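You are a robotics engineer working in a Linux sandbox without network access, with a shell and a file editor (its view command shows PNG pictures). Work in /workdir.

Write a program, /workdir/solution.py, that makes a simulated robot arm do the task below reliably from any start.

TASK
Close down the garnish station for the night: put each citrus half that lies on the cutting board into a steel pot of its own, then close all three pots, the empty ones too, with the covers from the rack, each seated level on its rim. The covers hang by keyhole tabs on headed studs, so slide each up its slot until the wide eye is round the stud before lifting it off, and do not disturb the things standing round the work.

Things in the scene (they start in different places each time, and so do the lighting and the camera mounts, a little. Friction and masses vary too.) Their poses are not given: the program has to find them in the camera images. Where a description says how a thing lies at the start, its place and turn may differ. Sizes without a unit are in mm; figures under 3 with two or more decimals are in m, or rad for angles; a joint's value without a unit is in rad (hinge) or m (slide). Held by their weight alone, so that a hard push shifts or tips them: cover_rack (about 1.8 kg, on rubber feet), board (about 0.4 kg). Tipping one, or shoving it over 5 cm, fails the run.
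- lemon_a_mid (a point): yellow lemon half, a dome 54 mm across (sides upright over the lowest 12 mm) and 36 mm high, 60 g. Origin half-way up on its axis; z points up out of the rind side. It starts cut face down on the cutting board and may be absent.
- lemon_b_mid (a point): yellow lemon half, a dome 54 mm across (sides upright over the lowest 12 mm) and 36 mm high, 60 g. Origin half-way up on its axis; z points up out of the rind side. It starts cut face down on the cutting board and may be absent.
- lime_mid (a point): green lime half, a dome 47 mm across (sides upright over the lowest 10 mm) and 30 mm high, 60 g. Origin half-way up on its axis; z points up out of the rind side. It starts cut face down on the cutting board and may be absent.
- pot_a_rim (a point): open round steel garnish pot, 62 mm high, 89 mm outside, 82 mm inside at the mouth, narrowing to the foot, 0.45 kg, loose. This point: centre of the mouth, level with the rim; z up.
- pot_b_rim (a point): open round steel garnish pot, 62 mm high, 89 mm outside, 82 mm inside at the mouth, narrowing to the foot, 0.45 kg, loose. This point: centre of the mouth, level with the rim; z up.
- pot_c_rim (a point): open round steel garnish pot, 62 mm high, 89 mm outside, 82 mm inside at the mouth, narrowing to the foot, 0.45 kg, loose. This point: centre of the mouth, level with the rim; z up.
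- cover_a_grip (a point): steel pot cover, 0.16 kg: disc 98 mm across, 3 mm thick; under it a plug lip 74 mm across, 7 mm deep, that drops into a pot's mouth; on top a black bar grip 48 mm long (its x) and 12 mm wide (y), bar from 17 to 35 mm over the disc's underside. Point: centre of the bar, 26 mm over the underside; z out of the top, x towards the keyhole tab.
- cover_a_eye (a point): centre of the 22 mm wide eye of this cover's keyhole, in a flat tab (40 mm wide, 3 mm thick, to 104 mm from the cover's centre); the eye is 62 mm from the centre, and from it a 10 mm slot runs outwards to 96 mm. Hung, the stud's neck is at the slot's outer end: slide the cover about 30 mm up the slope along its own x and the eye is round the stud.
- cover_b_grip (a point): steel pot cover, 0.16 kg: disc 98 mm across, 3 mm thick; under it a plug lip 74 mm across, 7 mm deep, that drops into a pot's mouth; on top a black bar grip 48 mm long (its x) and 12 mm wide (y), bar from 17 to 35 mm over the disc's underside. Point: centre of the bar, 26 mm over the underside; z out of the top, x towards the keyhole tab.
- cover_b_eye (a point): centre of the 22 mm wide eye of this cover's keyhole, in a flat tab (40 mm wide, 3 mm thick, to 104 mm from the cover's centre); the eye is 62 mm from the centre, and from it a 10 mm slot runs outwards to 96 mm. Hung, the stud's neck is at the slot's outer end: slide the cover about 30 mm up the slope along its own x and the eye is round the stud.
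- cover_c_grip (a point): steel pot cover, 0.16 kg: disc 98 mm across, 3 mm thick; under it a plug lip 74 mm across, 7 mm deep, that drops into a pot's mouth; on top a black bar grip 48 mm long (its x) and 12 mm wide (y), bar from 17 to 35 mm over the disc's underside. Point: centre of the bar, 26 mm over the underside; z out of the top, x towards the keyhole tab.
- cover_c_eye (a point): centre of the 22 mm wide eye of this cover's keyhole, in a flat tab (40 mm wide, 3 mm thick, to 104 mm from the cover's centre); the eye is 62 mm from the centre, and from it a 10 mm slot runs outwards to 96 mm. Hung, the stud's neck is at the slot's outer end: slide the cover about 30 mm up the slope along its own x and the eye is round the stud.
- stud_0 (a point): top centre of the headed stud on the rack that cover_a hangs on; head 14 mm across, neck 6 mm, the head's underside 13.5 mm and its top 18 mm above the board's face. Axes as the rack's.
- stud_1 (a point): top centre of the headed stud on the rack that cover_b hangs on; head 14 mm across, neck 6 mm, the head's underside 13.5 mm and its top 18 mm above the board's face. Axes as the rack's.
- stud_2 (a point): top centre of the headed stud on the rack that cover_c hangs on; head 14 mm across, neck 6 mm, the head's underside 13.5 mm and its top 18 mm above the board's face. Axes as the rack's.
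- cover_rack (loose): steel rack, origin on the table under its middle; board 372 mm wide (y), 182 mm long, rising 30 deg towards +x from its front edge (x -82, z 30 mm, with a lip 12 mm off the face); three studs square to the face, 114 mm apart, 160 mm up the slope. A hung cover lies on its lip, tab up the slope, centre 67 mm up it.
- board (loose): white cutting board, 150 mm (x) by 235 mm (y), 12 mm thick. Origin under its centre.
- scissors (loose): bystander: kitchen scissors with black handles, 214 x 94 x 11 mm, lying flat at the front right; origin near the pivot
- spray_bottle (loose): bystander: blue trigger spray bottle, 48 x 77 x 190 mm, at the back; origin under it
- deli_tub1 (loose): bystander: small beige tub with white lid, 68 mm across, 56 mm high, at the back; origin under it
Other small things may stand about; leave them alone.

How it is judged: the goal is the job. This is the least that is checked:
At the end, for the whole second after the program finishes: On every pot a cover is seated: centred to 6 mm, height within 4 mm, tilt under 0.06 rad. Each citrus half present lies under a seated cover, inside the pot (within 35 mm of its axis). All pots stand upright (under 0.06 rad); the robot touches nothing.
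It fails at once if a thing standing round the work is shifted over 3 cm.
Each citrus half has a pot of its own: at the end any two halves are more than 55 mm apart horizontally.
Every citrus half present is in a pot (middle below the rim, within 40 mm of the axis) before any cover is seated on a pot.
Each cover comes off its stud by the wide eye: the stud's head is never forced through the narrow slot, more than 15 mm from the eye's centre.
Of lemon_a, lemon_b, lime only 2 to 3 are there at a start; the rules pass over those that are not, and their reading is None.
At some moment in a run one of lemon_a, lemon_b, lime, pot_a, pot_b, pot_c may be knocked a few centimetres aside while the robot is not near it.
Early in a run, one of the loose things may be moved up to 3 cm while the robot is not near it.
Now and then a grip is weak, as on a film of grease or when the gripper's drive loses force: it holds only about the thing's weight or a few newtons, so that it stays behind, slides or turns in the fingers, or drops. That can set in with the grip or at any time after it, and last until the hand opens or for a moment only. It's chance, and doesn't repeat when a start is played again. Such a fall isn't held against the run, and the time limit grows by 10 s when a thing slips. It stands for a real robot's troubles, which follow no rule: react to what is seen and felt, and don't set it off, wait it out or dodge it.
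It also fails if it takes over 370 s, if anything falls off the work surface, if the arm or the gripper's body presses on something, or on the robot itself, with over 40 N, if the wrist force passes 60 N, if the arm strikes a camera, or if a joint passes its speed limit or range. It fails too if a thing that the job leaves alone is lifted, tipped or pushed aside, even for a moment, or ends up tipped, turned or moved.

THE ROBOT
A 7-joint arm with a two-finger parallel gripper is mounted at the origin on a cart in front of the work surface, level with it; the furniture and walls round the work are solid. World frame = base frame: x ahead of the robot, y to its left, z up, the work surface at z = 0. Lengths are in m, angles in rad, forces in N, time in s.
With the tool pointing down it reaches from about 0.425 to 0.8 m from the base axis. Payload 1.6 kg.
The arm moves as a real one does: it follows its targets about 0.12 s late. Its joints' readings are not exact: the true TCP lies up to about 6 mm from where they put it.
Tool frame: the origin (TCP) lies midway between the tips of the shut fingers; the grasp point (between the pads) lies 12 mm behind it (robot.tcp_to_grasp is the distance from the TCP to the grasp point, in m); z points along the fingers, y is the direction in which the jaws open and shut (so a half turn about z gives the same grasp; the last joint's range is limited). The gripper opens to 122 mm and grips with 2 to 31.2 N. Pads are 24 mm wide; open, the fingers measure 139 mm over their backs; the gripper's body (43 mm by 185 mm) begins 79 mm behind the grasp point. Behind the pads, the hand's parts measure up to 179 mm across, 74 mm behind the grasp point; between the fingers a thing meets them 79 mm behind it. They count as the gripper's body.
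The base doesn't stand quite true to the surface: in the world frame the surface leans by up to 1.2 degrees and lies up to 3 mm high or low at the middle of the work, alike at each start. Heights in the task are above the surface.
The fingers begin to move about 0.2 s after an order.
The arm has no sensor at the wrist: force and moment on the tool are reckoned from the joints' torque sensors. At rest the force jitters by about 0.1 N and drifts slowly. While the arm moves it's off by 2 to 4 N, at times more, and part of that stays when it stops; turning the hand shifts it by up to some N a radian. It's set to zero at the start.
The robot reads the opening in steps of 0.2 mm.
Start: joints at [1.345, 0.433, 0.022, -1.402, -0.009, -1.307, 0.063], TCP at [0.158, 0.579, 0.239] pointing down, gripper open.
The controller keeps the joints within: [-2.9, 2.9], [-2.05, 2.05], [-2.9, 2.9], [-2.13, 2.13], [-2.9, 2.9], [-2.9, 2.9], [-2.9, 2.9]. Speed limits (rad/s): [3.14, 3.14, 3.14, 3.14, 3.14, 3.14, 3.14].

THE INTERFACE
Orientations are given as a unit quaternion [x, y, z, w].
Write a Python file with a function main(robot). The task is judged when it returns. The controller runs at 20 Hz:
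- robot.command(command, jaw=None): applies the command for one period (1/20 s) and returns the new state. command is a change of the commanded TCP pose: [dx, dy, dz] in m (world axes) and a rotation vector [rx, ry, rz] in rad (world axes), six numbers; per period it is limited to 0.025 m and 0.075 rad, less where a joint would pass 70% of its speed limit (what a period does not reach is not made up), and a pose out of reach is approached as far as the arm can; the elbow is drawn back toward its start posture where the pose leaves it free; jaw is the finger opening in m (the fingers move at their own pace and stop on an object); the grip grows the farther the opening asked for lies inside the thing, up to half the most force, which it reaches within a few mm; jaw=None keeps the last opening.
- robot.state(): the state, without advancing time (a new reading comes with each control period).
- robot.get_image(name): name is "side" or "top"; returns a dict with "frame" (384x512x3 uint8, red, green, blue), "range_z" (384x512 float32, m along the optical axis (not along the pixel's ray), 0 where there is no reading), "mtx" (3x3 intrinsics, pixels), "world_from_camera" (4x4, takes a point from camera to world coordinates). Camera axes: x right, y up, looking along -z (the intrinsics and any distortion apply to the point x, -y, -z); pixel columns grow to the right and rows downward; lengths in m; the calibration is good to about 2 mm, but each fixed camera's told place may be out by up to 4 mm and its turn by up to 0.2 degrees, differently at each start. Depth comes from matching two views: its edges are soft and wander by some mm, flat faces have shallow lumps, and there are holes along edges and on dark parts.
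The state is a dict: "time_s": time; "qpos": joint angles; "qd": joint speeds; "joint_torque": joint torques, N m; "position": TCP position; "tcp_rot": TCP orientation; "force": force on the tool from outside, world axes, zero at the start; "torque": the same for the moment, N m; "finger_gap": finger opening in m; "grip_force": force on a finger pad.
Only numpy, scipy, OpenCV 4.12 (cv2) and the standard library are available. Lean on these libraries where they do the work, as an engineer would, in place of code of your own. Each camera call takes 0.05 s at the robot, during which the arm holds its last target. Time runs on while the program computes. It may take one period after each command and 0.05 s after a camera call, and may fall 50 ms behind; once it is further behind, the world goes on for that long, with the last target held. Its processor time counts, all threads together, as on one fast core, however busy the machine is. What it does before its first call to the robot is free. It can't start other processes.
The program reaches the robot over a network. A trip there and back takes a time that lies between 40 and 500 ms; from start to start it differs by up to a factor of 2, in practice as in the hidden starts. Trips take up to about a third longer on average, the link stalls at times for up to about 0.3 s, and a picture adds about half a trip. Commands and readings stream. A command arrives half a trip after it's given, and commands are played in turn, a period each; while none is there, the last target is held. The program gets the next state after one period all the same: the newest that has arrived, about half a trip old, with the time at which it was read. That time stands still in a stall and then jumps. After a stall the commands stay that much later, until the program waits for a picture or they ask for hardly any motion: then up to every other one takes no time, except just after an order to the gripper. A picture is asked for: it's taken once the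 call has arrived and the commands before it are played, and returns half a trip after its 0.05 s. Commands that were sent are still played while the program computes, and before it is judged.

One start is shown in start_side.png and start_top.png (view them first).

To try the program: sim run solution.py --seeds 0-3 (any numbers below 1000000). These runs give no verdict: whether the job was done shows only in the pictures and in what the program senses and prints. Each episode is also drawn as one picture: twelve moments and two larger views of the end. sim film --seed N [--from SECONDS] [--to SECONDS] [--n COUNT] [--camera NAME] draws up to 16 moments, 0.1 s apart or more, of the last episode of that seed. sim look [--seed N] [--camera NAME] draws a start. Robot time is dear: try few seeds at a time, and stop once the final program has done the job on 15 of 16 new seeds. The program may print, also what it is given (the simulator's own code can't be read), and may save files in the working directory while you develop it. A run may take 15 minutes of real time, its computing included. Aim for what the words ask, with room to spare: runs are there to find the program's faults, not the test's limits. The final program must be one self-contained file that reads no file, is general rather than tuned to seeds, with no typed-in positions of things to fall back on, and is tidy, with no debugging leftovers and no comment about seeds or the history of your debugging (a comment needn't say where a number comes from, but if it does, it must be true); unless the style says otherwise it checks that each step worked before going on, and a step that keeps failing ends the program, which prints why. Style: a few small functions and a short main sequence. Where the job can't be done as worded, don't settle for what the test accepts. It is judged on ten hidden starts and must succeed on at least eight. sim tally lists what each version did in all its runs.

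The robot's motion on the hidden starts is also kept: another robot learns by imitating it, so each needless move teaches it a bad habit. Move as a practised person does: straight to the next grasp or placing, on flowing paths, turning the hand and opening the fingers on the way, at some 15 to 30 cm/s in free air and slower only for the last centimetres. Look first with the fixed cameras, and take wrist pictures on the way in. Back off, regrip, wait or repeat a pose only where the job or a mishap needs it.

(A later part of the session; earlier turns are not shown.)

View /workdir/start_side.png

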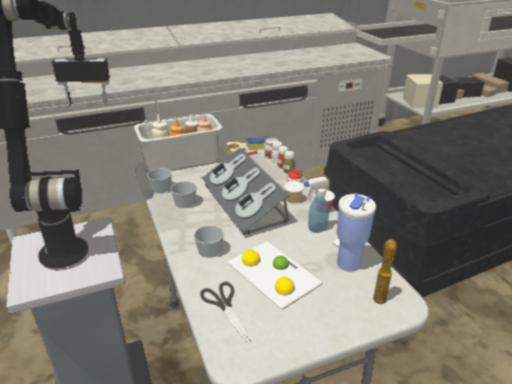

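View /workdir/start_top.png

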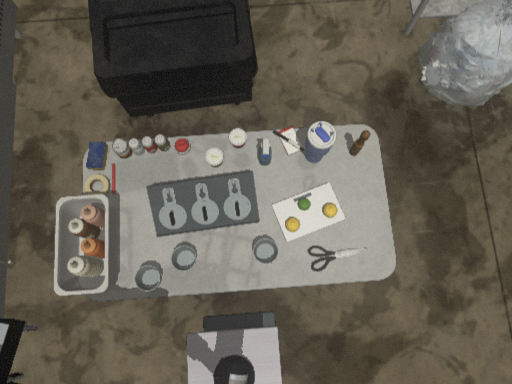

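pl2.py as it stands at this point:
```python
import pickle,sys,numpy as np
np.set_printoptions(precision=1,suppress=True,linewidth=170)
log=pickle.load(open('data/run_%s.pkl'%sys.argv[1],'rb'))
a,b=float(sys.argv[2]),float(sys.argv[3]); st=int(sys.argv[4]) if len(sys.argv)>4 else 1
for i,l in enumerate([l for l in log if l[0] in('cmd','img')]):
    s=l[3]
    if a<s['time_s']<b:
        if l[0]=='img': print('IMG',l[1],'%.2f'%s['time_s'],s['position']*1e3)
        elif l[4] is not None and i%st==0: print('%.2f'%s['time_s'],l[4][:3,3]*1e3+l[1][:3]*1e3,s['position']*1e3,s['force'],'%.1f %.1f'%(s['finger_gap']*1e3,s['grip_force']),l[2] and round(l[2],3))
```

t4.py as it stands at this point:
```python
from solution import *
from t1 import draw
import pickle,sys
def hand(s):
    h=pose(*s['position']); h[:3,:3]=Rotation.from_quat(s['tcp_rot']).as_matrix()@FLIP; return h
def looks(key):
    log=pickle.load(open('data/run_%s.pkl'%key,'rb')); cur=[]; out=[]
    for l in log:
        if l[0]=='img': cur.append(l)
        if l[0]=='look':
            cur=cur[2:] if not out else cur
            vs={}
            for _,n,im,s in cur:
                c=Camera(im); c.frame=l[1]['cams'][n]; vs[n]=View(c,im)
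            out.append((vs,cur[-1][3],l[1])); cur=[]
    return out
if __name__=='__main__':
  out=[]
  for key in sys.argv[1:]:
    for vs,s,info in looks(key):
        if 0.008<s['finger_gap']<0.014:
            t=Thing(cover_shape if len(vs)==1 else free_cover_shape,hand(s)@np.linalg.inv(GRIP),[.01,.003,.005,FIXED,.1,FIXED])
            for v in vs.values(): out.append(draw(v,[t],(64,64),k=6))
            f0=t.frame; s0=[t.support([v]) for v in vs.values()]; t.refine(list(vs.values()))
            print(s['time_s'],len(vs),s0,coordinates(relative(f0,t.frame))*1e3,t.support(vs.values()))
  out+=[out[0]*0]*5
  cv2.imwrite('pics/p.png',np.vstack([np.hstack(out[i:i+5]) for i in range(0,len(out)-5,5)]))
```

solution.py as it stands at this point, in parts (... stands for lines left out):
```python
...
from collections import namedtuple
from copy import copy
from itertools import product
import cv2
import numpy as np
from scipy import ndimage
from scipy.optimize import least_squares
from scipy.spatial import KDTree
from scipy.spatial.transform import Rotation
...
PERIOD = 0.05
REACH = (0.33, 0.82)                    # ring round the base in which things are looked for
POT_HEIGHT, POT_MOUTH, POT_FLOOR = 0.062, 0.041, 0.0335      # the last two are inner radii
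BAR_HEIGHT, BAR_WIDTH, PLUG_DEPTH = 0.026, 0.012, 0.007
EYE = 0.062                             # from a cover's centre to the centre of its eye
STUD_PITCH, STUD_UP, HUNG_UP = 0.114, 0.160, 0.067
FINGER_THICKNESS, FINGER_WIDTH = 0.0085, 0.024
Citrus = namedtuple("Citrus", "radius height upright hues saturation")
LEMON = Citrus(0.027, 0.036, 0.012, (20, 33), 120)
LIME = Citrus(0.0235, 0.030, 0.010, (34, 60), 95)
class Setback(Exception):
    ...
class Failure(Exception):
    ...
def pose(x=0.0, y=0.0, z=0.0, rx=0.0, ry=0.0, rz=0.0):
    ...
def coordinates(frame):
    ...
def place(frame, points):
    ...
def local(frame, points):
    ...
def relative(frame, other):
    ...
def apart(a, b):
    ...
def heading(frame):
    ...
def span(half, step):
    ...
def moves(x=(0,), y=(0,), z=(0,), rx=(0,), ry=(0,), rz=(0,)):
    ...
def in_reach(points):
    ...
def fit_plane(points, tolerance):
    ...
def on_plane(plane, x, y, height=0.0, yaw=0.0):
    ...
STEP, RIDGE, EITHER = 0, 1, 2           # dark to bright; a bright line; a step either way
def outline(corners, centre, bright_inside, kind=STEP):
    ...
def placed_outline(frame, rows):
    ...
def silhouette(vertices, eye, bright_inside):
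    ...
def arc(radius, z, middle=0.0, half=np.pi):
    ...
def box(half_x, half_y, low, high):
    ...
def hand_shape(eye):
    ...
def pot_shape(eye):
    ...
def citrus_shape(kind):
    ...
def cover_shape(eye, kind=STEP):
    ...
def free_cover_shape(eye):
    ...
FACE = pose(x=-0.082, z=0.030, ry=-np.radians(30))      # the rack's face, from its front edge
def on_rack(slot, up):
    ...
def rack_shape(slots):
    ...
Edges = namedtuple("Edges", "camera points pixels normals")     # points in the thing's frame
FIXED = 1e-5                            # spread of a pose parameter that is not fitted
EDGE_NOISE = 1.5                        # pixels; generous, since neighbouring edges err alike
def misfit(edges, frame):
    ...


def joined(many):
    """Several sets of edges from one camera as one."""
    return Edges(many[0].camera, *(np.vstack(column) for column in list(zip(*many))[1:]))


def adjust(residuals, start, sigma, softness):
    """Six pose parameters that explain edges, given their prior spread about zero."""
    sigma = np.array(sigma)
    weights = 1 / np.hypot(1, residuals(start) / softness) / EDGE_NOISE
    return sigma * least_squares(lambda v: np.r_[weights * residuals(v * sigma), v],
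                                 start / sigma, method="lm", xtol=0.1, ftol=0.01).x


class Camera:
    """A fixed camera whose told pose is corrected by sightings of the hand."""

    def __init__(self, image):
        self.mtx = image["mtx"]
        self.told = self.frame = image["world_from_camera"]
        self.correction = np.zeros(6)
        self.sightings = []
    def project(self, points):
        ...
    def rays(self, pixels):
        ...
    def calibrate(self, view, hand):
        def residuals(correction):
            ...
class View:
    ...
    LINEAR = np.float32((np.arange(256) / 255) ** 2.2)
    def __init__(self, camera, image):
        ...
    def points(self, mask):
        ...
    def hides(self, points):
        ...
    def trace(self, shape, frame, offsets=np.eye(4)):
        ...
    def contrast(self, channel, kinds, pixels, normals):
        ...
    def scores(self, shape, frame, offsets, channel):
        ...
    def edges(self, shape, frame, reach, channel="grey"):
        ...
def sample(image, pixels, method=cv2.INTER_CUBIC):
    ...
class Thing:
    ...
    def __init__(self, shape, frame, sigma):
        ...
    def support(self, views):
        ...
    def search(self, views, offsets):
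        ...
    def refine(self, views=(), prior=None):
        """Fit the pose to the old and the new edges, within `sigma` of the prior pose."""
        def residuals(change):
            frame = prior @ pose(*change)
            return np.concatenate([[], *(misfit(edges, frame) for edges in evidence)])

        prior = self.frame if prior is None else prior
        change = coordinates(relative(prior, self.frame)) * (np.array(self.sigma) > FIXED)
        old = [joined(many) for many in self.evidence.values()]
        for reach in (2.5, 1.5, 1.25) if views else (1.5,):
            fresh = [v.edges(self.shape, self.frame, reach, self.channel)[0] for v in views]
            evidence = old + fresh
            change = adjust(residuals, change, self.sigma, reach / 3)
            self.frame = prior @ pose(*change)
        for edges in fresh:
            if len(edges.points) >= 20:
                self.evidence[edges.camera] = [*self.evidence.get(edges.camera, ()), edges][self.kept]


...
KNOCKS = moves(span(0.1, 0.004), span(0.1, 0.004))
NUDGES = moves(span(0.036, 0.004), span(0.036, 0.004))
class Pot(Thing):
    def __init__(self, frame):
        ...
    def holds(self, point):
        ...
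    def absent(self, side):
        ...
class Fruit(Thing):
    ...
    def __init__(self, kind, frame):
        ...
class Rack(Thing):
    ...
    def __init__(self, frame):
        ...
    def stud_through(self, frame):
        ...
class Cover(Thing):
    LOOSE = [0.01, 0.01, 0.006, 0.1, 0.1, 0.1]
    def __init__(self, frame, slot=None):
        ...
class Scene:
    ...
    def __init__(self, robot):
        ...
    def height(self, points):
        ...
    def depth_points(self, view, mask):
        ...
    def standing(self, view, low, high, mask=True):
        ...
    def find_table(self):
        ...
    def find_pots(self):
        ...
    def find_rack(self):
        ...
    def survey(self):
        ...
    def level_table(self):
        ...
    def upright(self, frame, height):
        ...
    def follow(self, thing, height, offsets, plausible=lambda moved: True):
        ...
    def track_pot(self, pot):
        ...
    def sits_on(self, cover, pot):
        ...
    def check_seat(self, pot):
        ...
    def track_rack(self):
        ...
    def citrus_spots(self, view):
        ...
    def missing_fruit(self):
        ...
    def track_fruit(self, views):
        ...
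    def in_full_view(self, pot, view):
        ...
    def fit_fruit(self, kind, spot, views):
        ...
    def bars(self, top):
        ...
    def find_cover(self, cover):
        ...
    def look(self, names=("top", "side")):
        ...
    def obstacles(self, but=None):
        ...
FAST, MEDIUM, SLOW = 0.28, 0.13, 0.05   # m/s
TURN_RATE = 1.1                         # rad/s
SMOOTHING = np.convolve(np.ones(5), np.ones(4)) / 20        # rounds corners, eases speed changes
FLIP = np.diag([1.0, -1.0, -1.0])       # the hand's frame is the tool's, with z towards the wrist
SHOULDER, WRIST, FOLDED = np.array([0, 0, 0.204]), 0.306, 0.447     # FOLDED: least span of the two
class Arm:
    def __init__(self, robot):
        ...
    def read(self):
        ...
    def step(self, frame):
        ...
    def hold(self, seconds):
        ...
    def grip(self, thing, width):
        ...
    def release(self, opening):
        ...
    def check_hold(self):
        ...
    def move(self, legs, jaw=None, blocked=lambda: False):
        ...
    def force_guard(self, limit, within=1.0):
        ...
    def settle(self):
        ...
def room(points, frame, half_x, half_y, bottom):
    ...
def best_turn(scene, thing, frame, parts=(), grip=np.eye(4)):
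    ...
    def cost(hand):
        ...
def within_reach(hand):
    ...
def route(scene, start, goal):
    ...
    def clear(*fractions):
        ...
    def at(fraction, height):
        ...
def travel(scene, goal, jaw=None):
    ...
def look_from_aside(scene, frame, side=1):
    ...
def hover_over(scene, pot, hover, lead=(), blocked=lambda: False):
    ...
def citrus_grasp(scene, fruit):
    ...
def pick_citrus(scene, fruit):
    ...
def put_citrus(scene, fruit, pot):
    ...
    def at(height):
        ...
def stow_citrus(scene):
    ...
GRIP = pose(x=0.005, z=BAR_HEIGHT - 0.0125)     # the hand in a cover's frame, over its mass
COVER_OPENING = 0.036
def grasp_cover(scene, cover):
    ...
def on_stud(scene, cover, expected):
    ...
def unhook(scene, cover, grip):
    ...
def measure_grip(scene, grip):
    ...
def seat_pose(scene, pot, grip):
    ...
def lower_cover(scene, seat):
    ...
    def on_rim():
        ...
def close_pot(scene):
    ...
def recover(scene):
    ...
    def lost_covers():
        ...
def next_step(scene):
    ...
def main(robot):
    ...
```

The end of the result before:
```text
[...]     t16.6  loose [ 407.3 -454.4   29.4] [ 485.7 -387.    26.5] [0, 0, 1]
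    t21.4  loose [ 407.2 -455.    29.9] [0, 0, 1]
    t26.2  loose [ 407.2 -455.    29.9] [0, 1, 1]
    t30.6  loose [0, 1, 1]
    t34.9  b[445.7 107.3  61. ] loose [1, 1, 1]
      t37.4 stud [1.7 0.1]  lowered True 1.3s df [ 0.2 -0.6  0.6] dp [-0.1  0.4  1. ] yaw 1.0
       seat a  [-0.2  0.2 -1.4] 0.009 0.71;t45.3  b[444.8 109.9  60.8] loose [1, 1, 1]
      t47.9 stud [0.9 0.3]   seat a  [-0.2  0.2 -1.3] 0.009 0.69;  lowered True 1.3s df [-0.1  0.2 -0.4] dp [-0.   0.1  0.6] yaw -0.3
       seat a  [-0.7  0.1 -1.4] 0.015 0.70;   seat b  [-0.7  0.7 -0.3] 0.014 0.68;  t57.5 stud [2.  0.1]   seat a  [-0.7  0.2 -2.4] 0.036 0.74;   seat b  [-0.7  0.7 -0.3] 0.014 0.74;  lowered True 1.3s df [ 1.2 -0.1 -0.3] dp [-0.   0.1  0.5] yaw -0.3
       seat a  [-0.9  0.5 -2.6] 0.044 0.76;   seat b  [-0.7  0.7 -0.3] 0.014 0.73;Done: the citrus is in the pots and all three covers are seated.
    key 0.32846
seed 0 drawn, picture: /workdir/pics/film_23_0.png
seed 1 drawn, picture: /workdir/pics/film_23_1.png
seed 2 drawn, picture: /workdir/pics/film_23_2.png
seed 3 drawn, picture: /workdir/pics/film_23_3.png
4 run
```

```bash
cd /workdir; sim film --seed 2 --from 50 --to 66 --n 16 --camera side; sim tally; ls -la data | grep run
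```

View /workdir/pics/film_23_2.png

```text
picture: /workdir/pics/part_0_2.png
version 1, cap.py: 4 runs, on seeds 0-3; peak wrist force 0 N, highest fall 0 mm, largest shift of a thing to be left alone 0 mm
version 2, cap.py: 12 runs, on seeds 4-15; peak wrist force 0 N, highest fall 0 mm, largest shift of a thing to be left alone 0 mm
version 3, exp1.py: 1 runs, on seeds 0; peak wrist force 2 N, highest fall 0 mm, largest shift of a thing to be left alone 0 mm
version 4, dev.py: 2 runs, on seeds 0-1; peak wrist force 34 N, highest fall 8 mm, largest shift of a thing to be left alone 56 mm
version 5, dev.py: 4 runs, on seeds 0-3; peak wrist force 27 N, highest fall 20 mm, largest shift of a thing to be left alone 0 mm
The program as it stands hasn't run.
-rw-r--r-- 1 agent agent 67108864 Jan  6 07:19 run_0.31306.pkl
-rw-r--r-- 1 agent agent 54553030 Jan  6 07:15 run_0.32588.pkl
-rw-r--r-- 1 agent agent 40703811 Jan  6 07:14 run_0.32808.pkl
-rw-r--r-- 1 agent agent 40732108 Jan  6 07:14 run_0.32846.pkl
```

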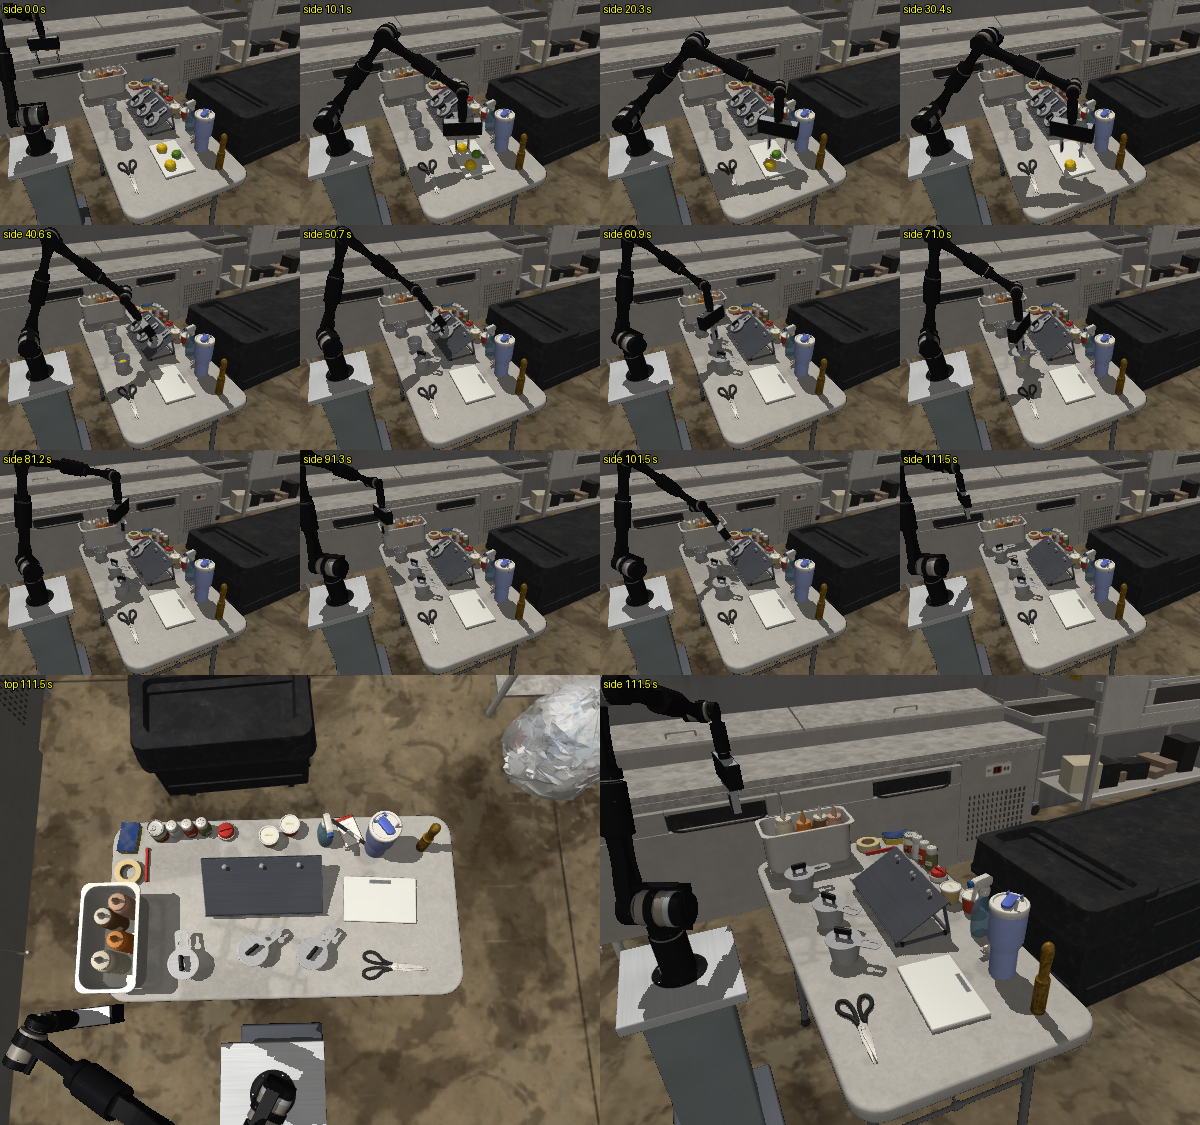

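View /workdir/pics/part_0_2.png

```bash
cd /workdir; rm data/run_0.31306.pkl; python3 pl2.py 0.32588 48.5 52 2; cat > t6.py <<'E'
from t4 import *
out=[]
for key in sys.argv[1:]:
    L=looks(key)
    vs,s,info=L[-1]
    for f in info['pots']:
        c=min(info['covers'],key=lambda c:apart(c,f))
        t=Cover(on_plane(info['table'],*c[:2,3],POT_HEIGHT,heading(c)))
        for v in vs.values(): out.append(np.vstack([draw(v,[t],(50,50),k=6),draw(v,[],(50,50),org=(v.camera.project(t.frame[:3,3])[0]-25).round().astype(int),k=6)]))
cv2.imwrite('pics/p.png',np.vstack([np.hstack(out[i:i+6]) for i in range(0,len(out),6)]))
E
python3 t6.py 0.32588 0.32808 0.32846
```

View /workdir/pics/p.png

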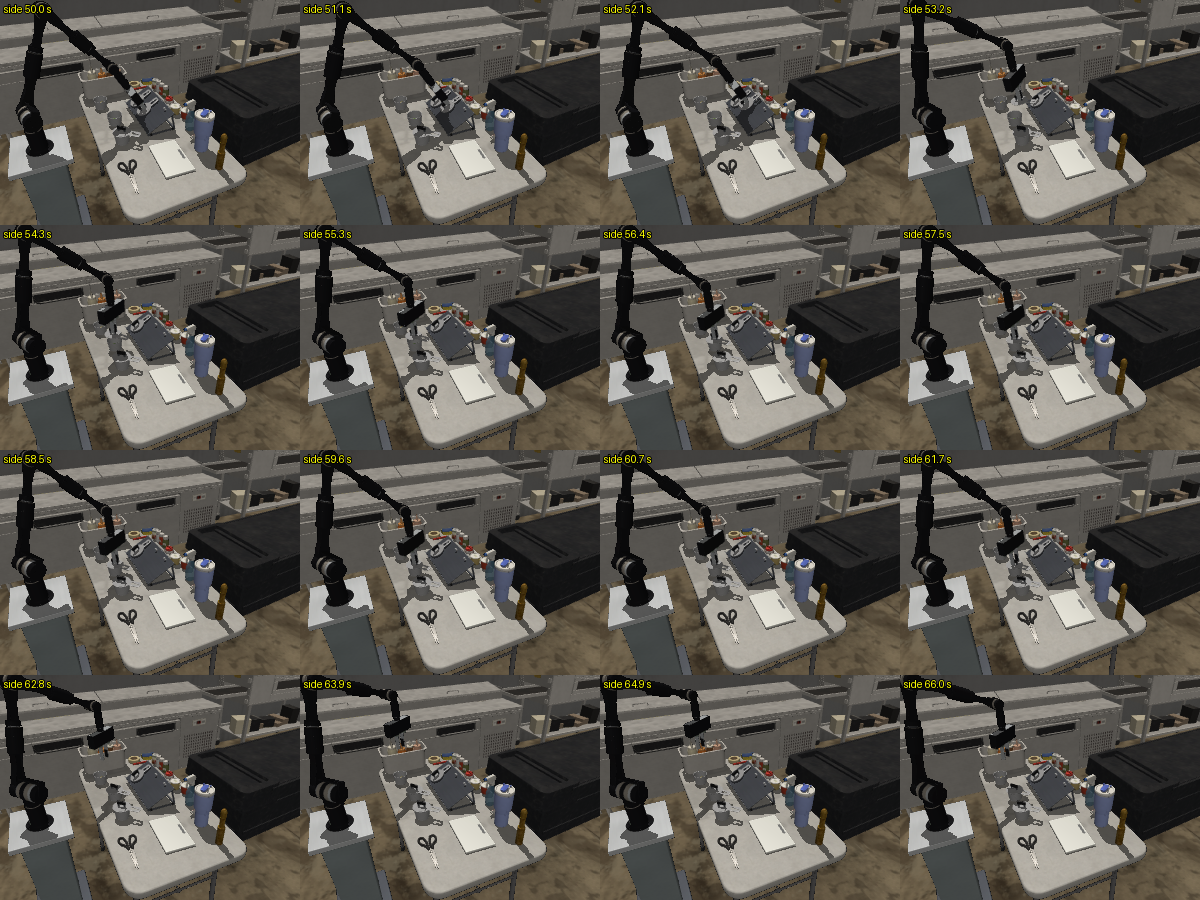

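```text
48.51 [575.5 151.2  94.2] [559.2 152.6 123.6] [ 3.5 -4.9  3.5] 35.9 0.0 0.036
48.61 [579.5 150.9  86.9] [559.9 153.  121.6] [ 3.2 -4.9  3.4] 35.9 0.0 0.036
48.70 [581.9 150.8  82.6] [562.1 153.  116.5] [ 4.  -3.6  3.8] 35.9 0.0 0.036
48.81 [582.9 150.7  80.7] [566.3 149.6 106.1] [ 4.3 -4.5  3.5] 35.9 0.0 0.036
48.91 [583.2 150.7  80.2] [571.2 149.4  95.6] [ 4.  -4.4  2.8] 35.9 0.0 0.036
49.01 [583.2 150.7  80.2] [576.6 149.8  88.1] [ 4.4 -4.2  3.5] 35.9 0.0 0
49.11 [583.2 150.7  80.2] [580.1 150.   83.3] [ 3.8 -5.2  3.6] 35.9 0.0 0
49.20 [583.2 150.7  80.2] [581.9 150.2  81.1] [ 3.1 -4.8  3.8] 35.9 0.0 0
49.31 [583.2 150.7  80.2] [582.7 151.1  80.1] [ 3.2 -4.7  3.9] 35.9 0.0 0
49.41 [583.8 150.7  80.5] [583.  151.4  79.9] [ 3.7 -5.   3.8] 35.9 0.0 0
49.50 [586.2 150.5  82. ] [583.1 151.7  79.7] [ 3.7 -4.7  3.5] 34.6 0.0 0
49.61 [590.9 150.2  84.7] [583.4 150.4  79.9] [ 4.  -5.   3.3] 17.9 0.0 0
49.70 [596.7 149.9  88.2] [583.3 150.1  80.1] [ 3.7 -5.   3.6] 12.0 15.6 0
49.80 [602.5 149.5  91.7] [583.4 150.2  80.1] [ 2.9 -5.   3.5] 12.0 15.6 0
49.90 [607.  149.2  94.4] [583.9 150.4  80.4] [ 2.8 -5.5  1.6] 11.8 15.6 0
50.01 [609.3 149.1  95.7] [588.8 149.6  83.5] [ 3.8 -5.3  1.6] 11.8 15.6 0
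50.10 [609.8 149.   96. ] [593.9 149.5  86.1] [ 5.  -5.2  0.8] 11.8 15.6 0
50.20 [609.8 149.   96. ] [599.9 149.7  89.3] [ 4.3 -5.2  0.5] 11.8 15.6 0
IMG top 50.73 [609.5 148.9  94.9]
50.73 [609.9 149.   96.1] [609.5 148.9  94.9] [ 4.3 -5.2  0.4] 11.8 15.6 0
50.88 [610.  149.   96.9] [609.6 149.   95. ] [ 4.3 -5.1  0.5] 11.8 15.6 0
50.98 [609.7 149.1  99.2] [609.6 149.   95. ] [ 4.4 -5.2  0.4] 11.8 15.6 0
51.08 [608.2 149.2 103. ] [609.6 149.   95. ] [ 4.5 -5.3  0.4] 11.8 15.6 0
51.18 [605.5 149.3 108.1] [609.7 149.1  95. ] [ 4.2 -5.2  0.4] 11.8 15.6 0
51.28 [601.5 149.6 115.6] [609.8 149.2  95.3] [ 4.3 -5.   0.1] 11.8 15.6 0
51.38 [596.9 149.9 126.1] [609.4 149.1  96.7] [ 4.6 -5.1 -0.3] 11.8 15.6 0
51.47 [593.4 150.1 138.9] [608.8 149.   99.8] [ 4.6 -4.7  0.1] 11.8 15.6 0
51.57 [589.1 151.8 152.2] [607.  149.2 105. ] [ 5.2 -4.6  0.2] 11.8 15.6 0
51.67 [578.  157.1 163.4] [604.1 149.8 113.3] [ 5.1 -5.6 -0.1] 11.8 15.6 0
51.78 [558.2 166.6 171.3] [599.7 150.7 124.2] [ 5.6 -6.2  0.1] 11.8 15.6 0
51.87 [533.9 178.3 175.7] [595.  150.7 133.2] [ 5.  -5.6 -0.4] 11.8 15.6 0
51.97 [508.9 190.4 177.4] [589.5 149.8 144.8] [ 3.3 -6.2 -1.3] 11.8 15.6 0
```

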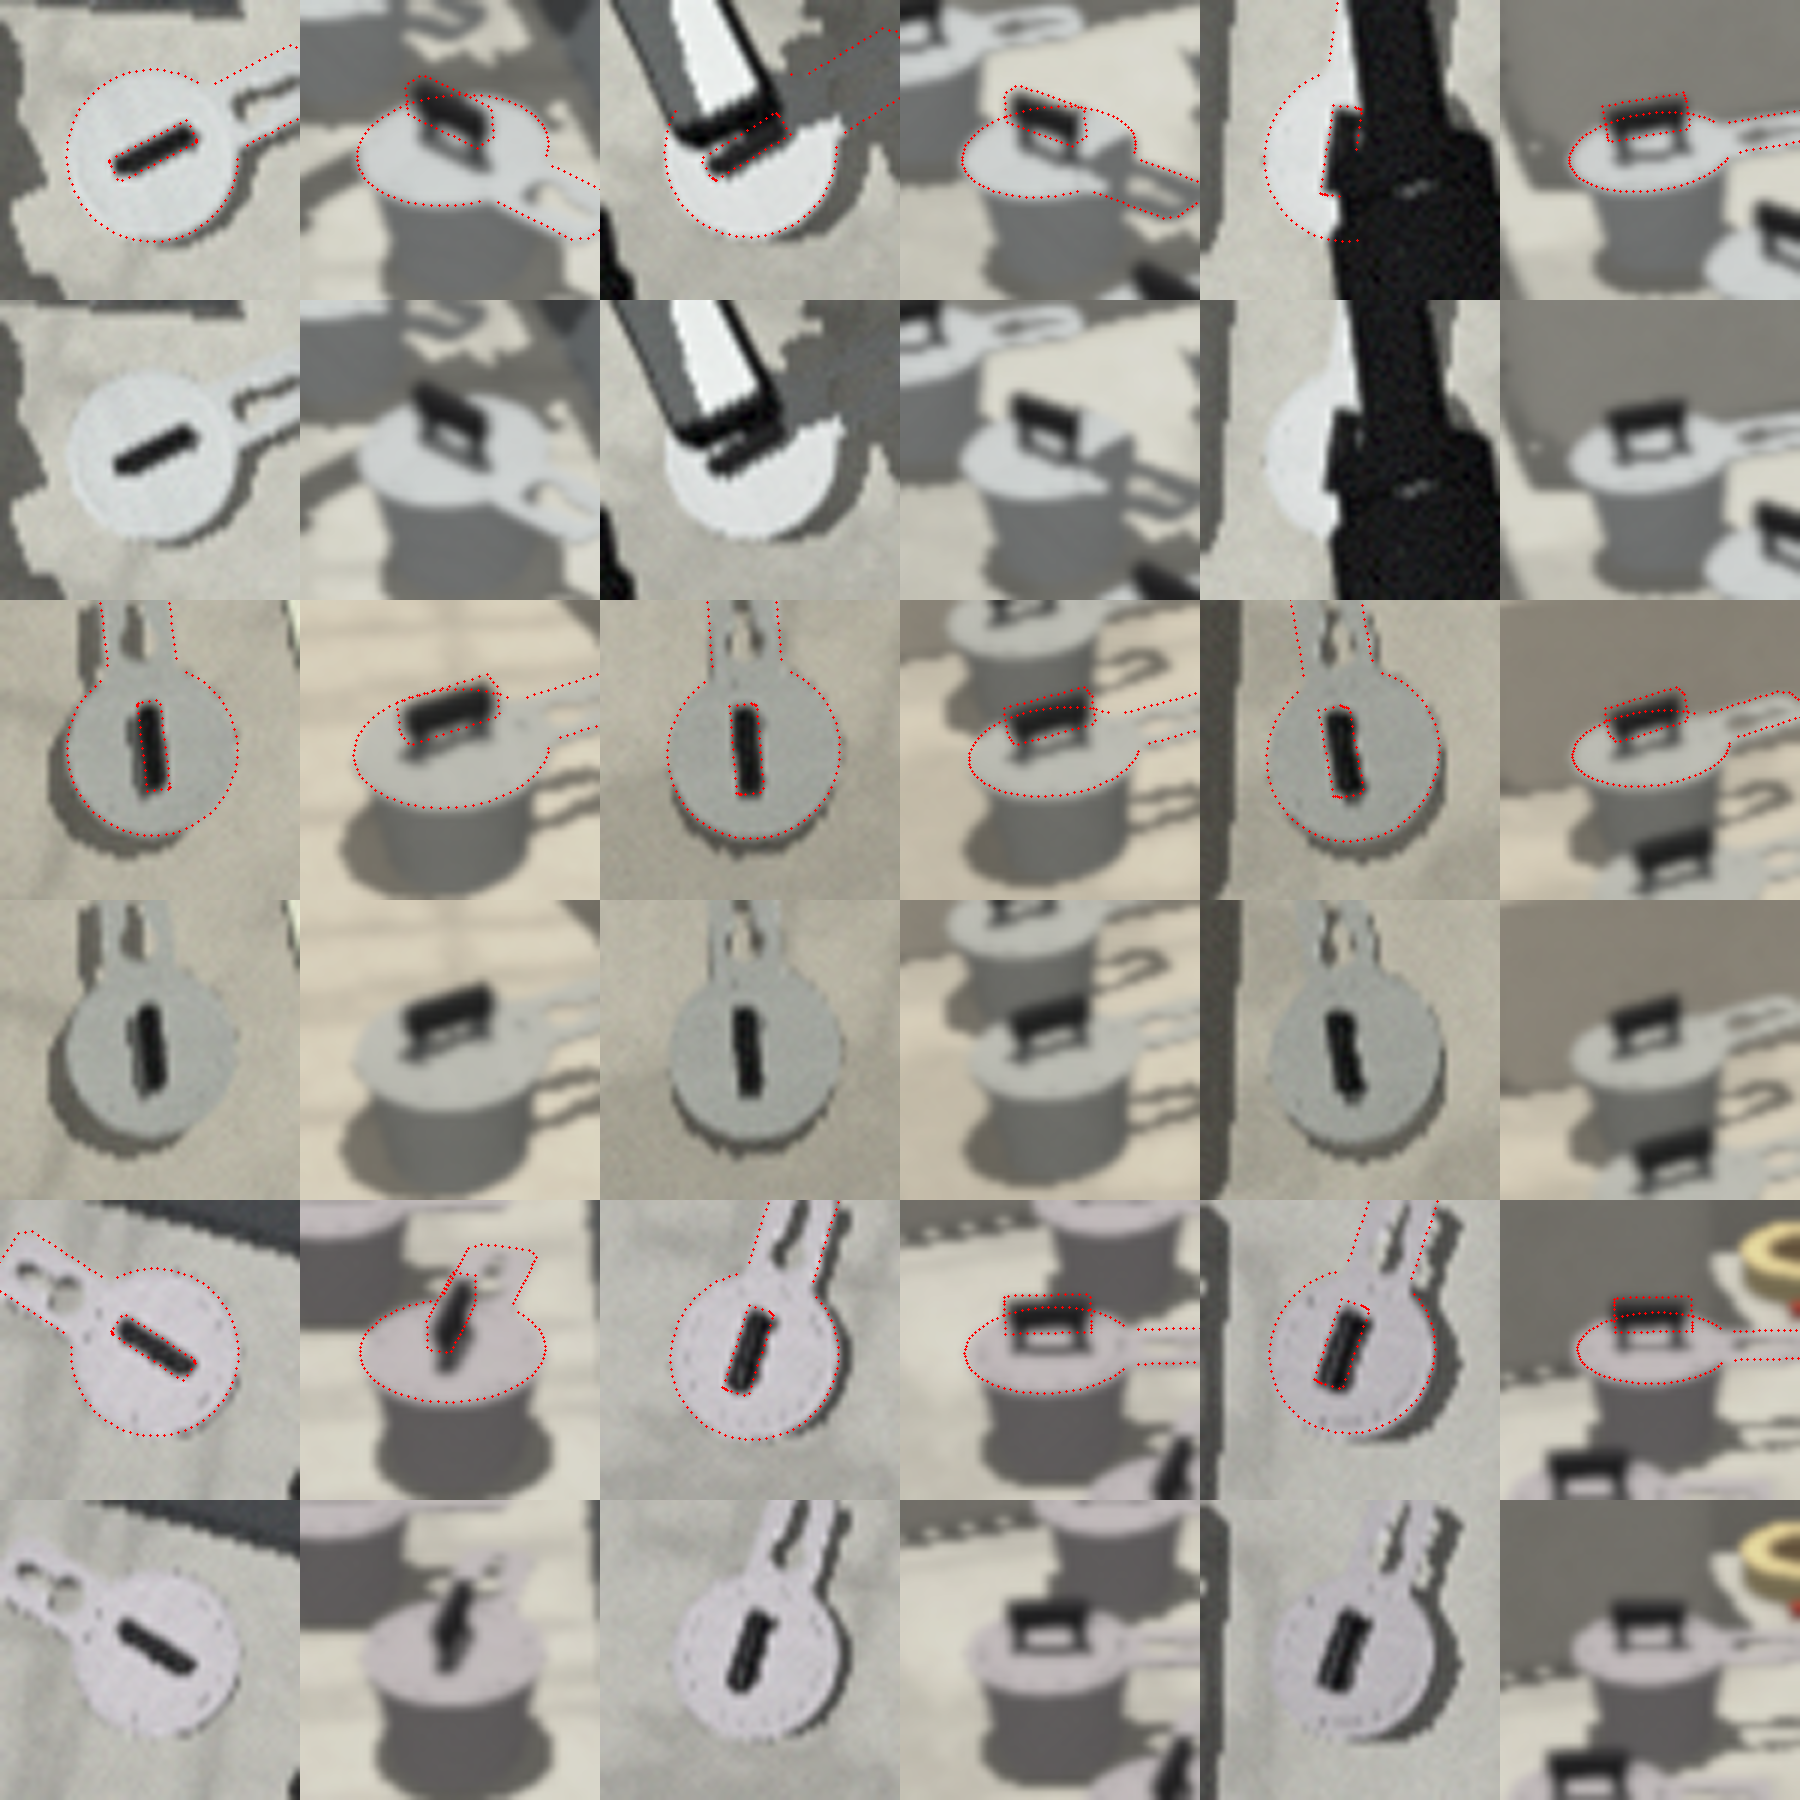

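```bash
cd /workdir; python3 - <<'E'
s=open('solution.py').read()
a=s.index("def adjust("); b=s.index("class Camera:")
s=s[:a]+'''def adjust(residuals, start, sigma, softness):
    """A robust Gauss-Newton step for six pose parameters with a prior spread about zero."""
    errors = residuals(start)
    weights = 1 / np.hypot(1, errors / softness) / EDGE_NOISE
    slopes = np.stack([(residuals(start + 1e-4 * axis) - errors) / 1e-4 if spread > FIXED
                       else 0 * errors for axis, spread in zip(np.eye(6), sigma)], 1)
    return start - np.linalg.lstsq(np.r_[weights[:, None] * slopes, np.diag(np.reciprocal(sigma))],
                                   np.r_[weights * errors, start / sigma])[0]


'''+s[b:]
s=s.replace("for reach in (2.5, 1.5, 1.25) if views else (1.5,):","for reach in (2.5, 1.75, 1.25, 1.25) if views else (2.5, 1.25):")
open('solution.py','w').write(s)
E
cat > t7.py <<'E'
from t4 import *
import solution as S
LL=[looks(k) for k in sys.argv[1:]]
for hx,hy,lo,hi in [(.024,.006,.017,.035),(.024,.005,.018,.034),(.023,.005,.017,.033),(.024,.0045,.018,.0335),(.0235,.0055,.018,.033)]:
    ob=S.box
    S.box=lambda *a: ob(hx,hy,lo,hi) if a[0]==.024 else ob(*a)
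    R=[];sup=[]
    for L in LL:
        for vs,s,info in L:
            if len(vs)==2 and s['time_s']>38 and s['finger_gap']>.02:
                for f in info['pots']:
                    c=min(info['covers'],key=lambda c:apart(c,f))
                    if apart(c,f)<.01:
                        t=Cover(on_plane(info['table'],*f[:2,3],POT_HEIGHT,heading(c))); f0=t.frame; t.refine(list(vs.values()))
                        R.append(coordinates(relative(pose(*f0[:3,3]),t.frame@pose(rz=-heading(f0))))*1e3-np.r_[0,0,0,coordinates(f0@pose(rz=-heading(f0)))[3:]*1e3]); sup.append(t.support(vs.values()))
    R=np.array(R); print(hx,hy,lo,hi,len(R),'%.3f'%np.nanmean(sup),R.mean(0),R.std(0),abs(R).max(0))
    S.box=ob
out=[]
for L in LL:
    for vs,s,info in L:
        if list(vs)==['top']:
            rack=Rack(info['rack']); h=hand(s)
            t=Thing(cover_shape,h@np.linalg.inv(GRIP),[.004,.002,.0005,FIXED,FIXED,.02]); f0=t.frame
            t.search(list(vs.values()),moves(span(.036,.002))); a=coordinates(relative(f0,t.frame))*1e3; t.refine(list(vs.values()))
            print('%.0f'%s['time_s'],a[0],coordinates(relative(f0,t.frame))*1e3,(rack.stud_through(t.frame)-(EYE,0))*1e3,(rack.stud_through(f0)-(EYE,0))*1e3,t.support(vs.values()))
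            out.append(draw(vs['top'],[t],(50,70),k=6))
cv2.imwrite('pics/p.png',np.vstack([np.hstack(out[i:i+3]) for i in range(0,len(out),3)]))
E
python3 t7.py 0.32588 0.32808 0.32846
```

View /workdir/pics/p.png

```text
0.024 0.006 0.017 0.035 26 0.700 [-0.6 -0.2 -1.   0.9 10.4 -1.3] [ 0.7  0.9  0.7 13.3 16.6 11.6] [ 3.6  2.4  2.4 23.9 45.1 40.4]
0.024 0.005 0.018 0.034 26 0.716 [-0.6 -0.1 -0.8 -1.5 14.2 -2.7] [ 0.6  0.9  0.5 14.8 18.9 11.5] [ 3.2  1.9  2.  29.8 55.4 43.1]
0.023 0.005 0.017 0.033 26 0.714 [-0.6  0.  -0.6 -1.5 16.6 -4.2] [ 0.6  0.9  0.6 16.2 19.8 11.9] [ 3.3  2.   1.9 31.4 59.7 48.5]
0.024 0.0045 0.018 0.0335 26 0.717 [-0.6 -0.  -0.8 -2.2 17.  -3.1] [ 0.6  0.9  0.5 16.2 21.  11.6] [ 3.1  1.8  2.2 33.5 66.  43.9]
0.0235 0.0055 0.018 0.033 26 0.722 [-0.6 -0.1 -0.6  0.7 14.2 -2.7] [ 0.6  0.9  0.6 15.1 18.8 12.1] [ 3.3  2.1  1.9 27.2 53.6 45.3]
29 0.0 [-0.7  0.3  0.  -0.  -0.   0.6] [ 0.9 -0.8] [ 0.2 -0.5] 0.7471264367816092
40 9.73661950896852e-16 [-0.2  0.5  0.   0.   0.  -1.4] [ 0.6 -0.6] [ 0.4 -0.2] 0.7790697674418605
51 -3.999999999999982 [-1.5 -0.2 -0.   0.   0.  -1.5] [2.4 0.5] [1.  0.3] 0.8255813953488372
36 2.0000000000000355 [-0.   0.3  0.  -0.  -0.   0.1] [0.3 0.1] [0.3 0.4] 0.8311688311688312
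46 -8.195377798042786e-16 [-0.7  0.1  0.  -0.   0.  -4.7] [1.1 1. ] [0.4 0.8] 0.7625
55 0.0 [-0.1 -0.4 -0.   0.  -0.  -3.2] [0.5 0.7] [0.3 0.1] 0.759493670886076
37 -1.9999999999999494 [-1.2  0.9 -0.  -0.   0.  -0.2] [ 1.3 -1.7] [ 0.2 -0.8] 0.6976744186046512
48 2.688859628994219e-14 [-0.6  0.6  0.   0.  -0.   0.5] [1.  0.5] [0.4 1.1] 0.7764705882352941
57 -1.9999999999999853 [-0.3 -0.1 -0.   0.   0.  -4.3] [1.1 1. ] [0.8 0.6] 0.7590361445783133
```

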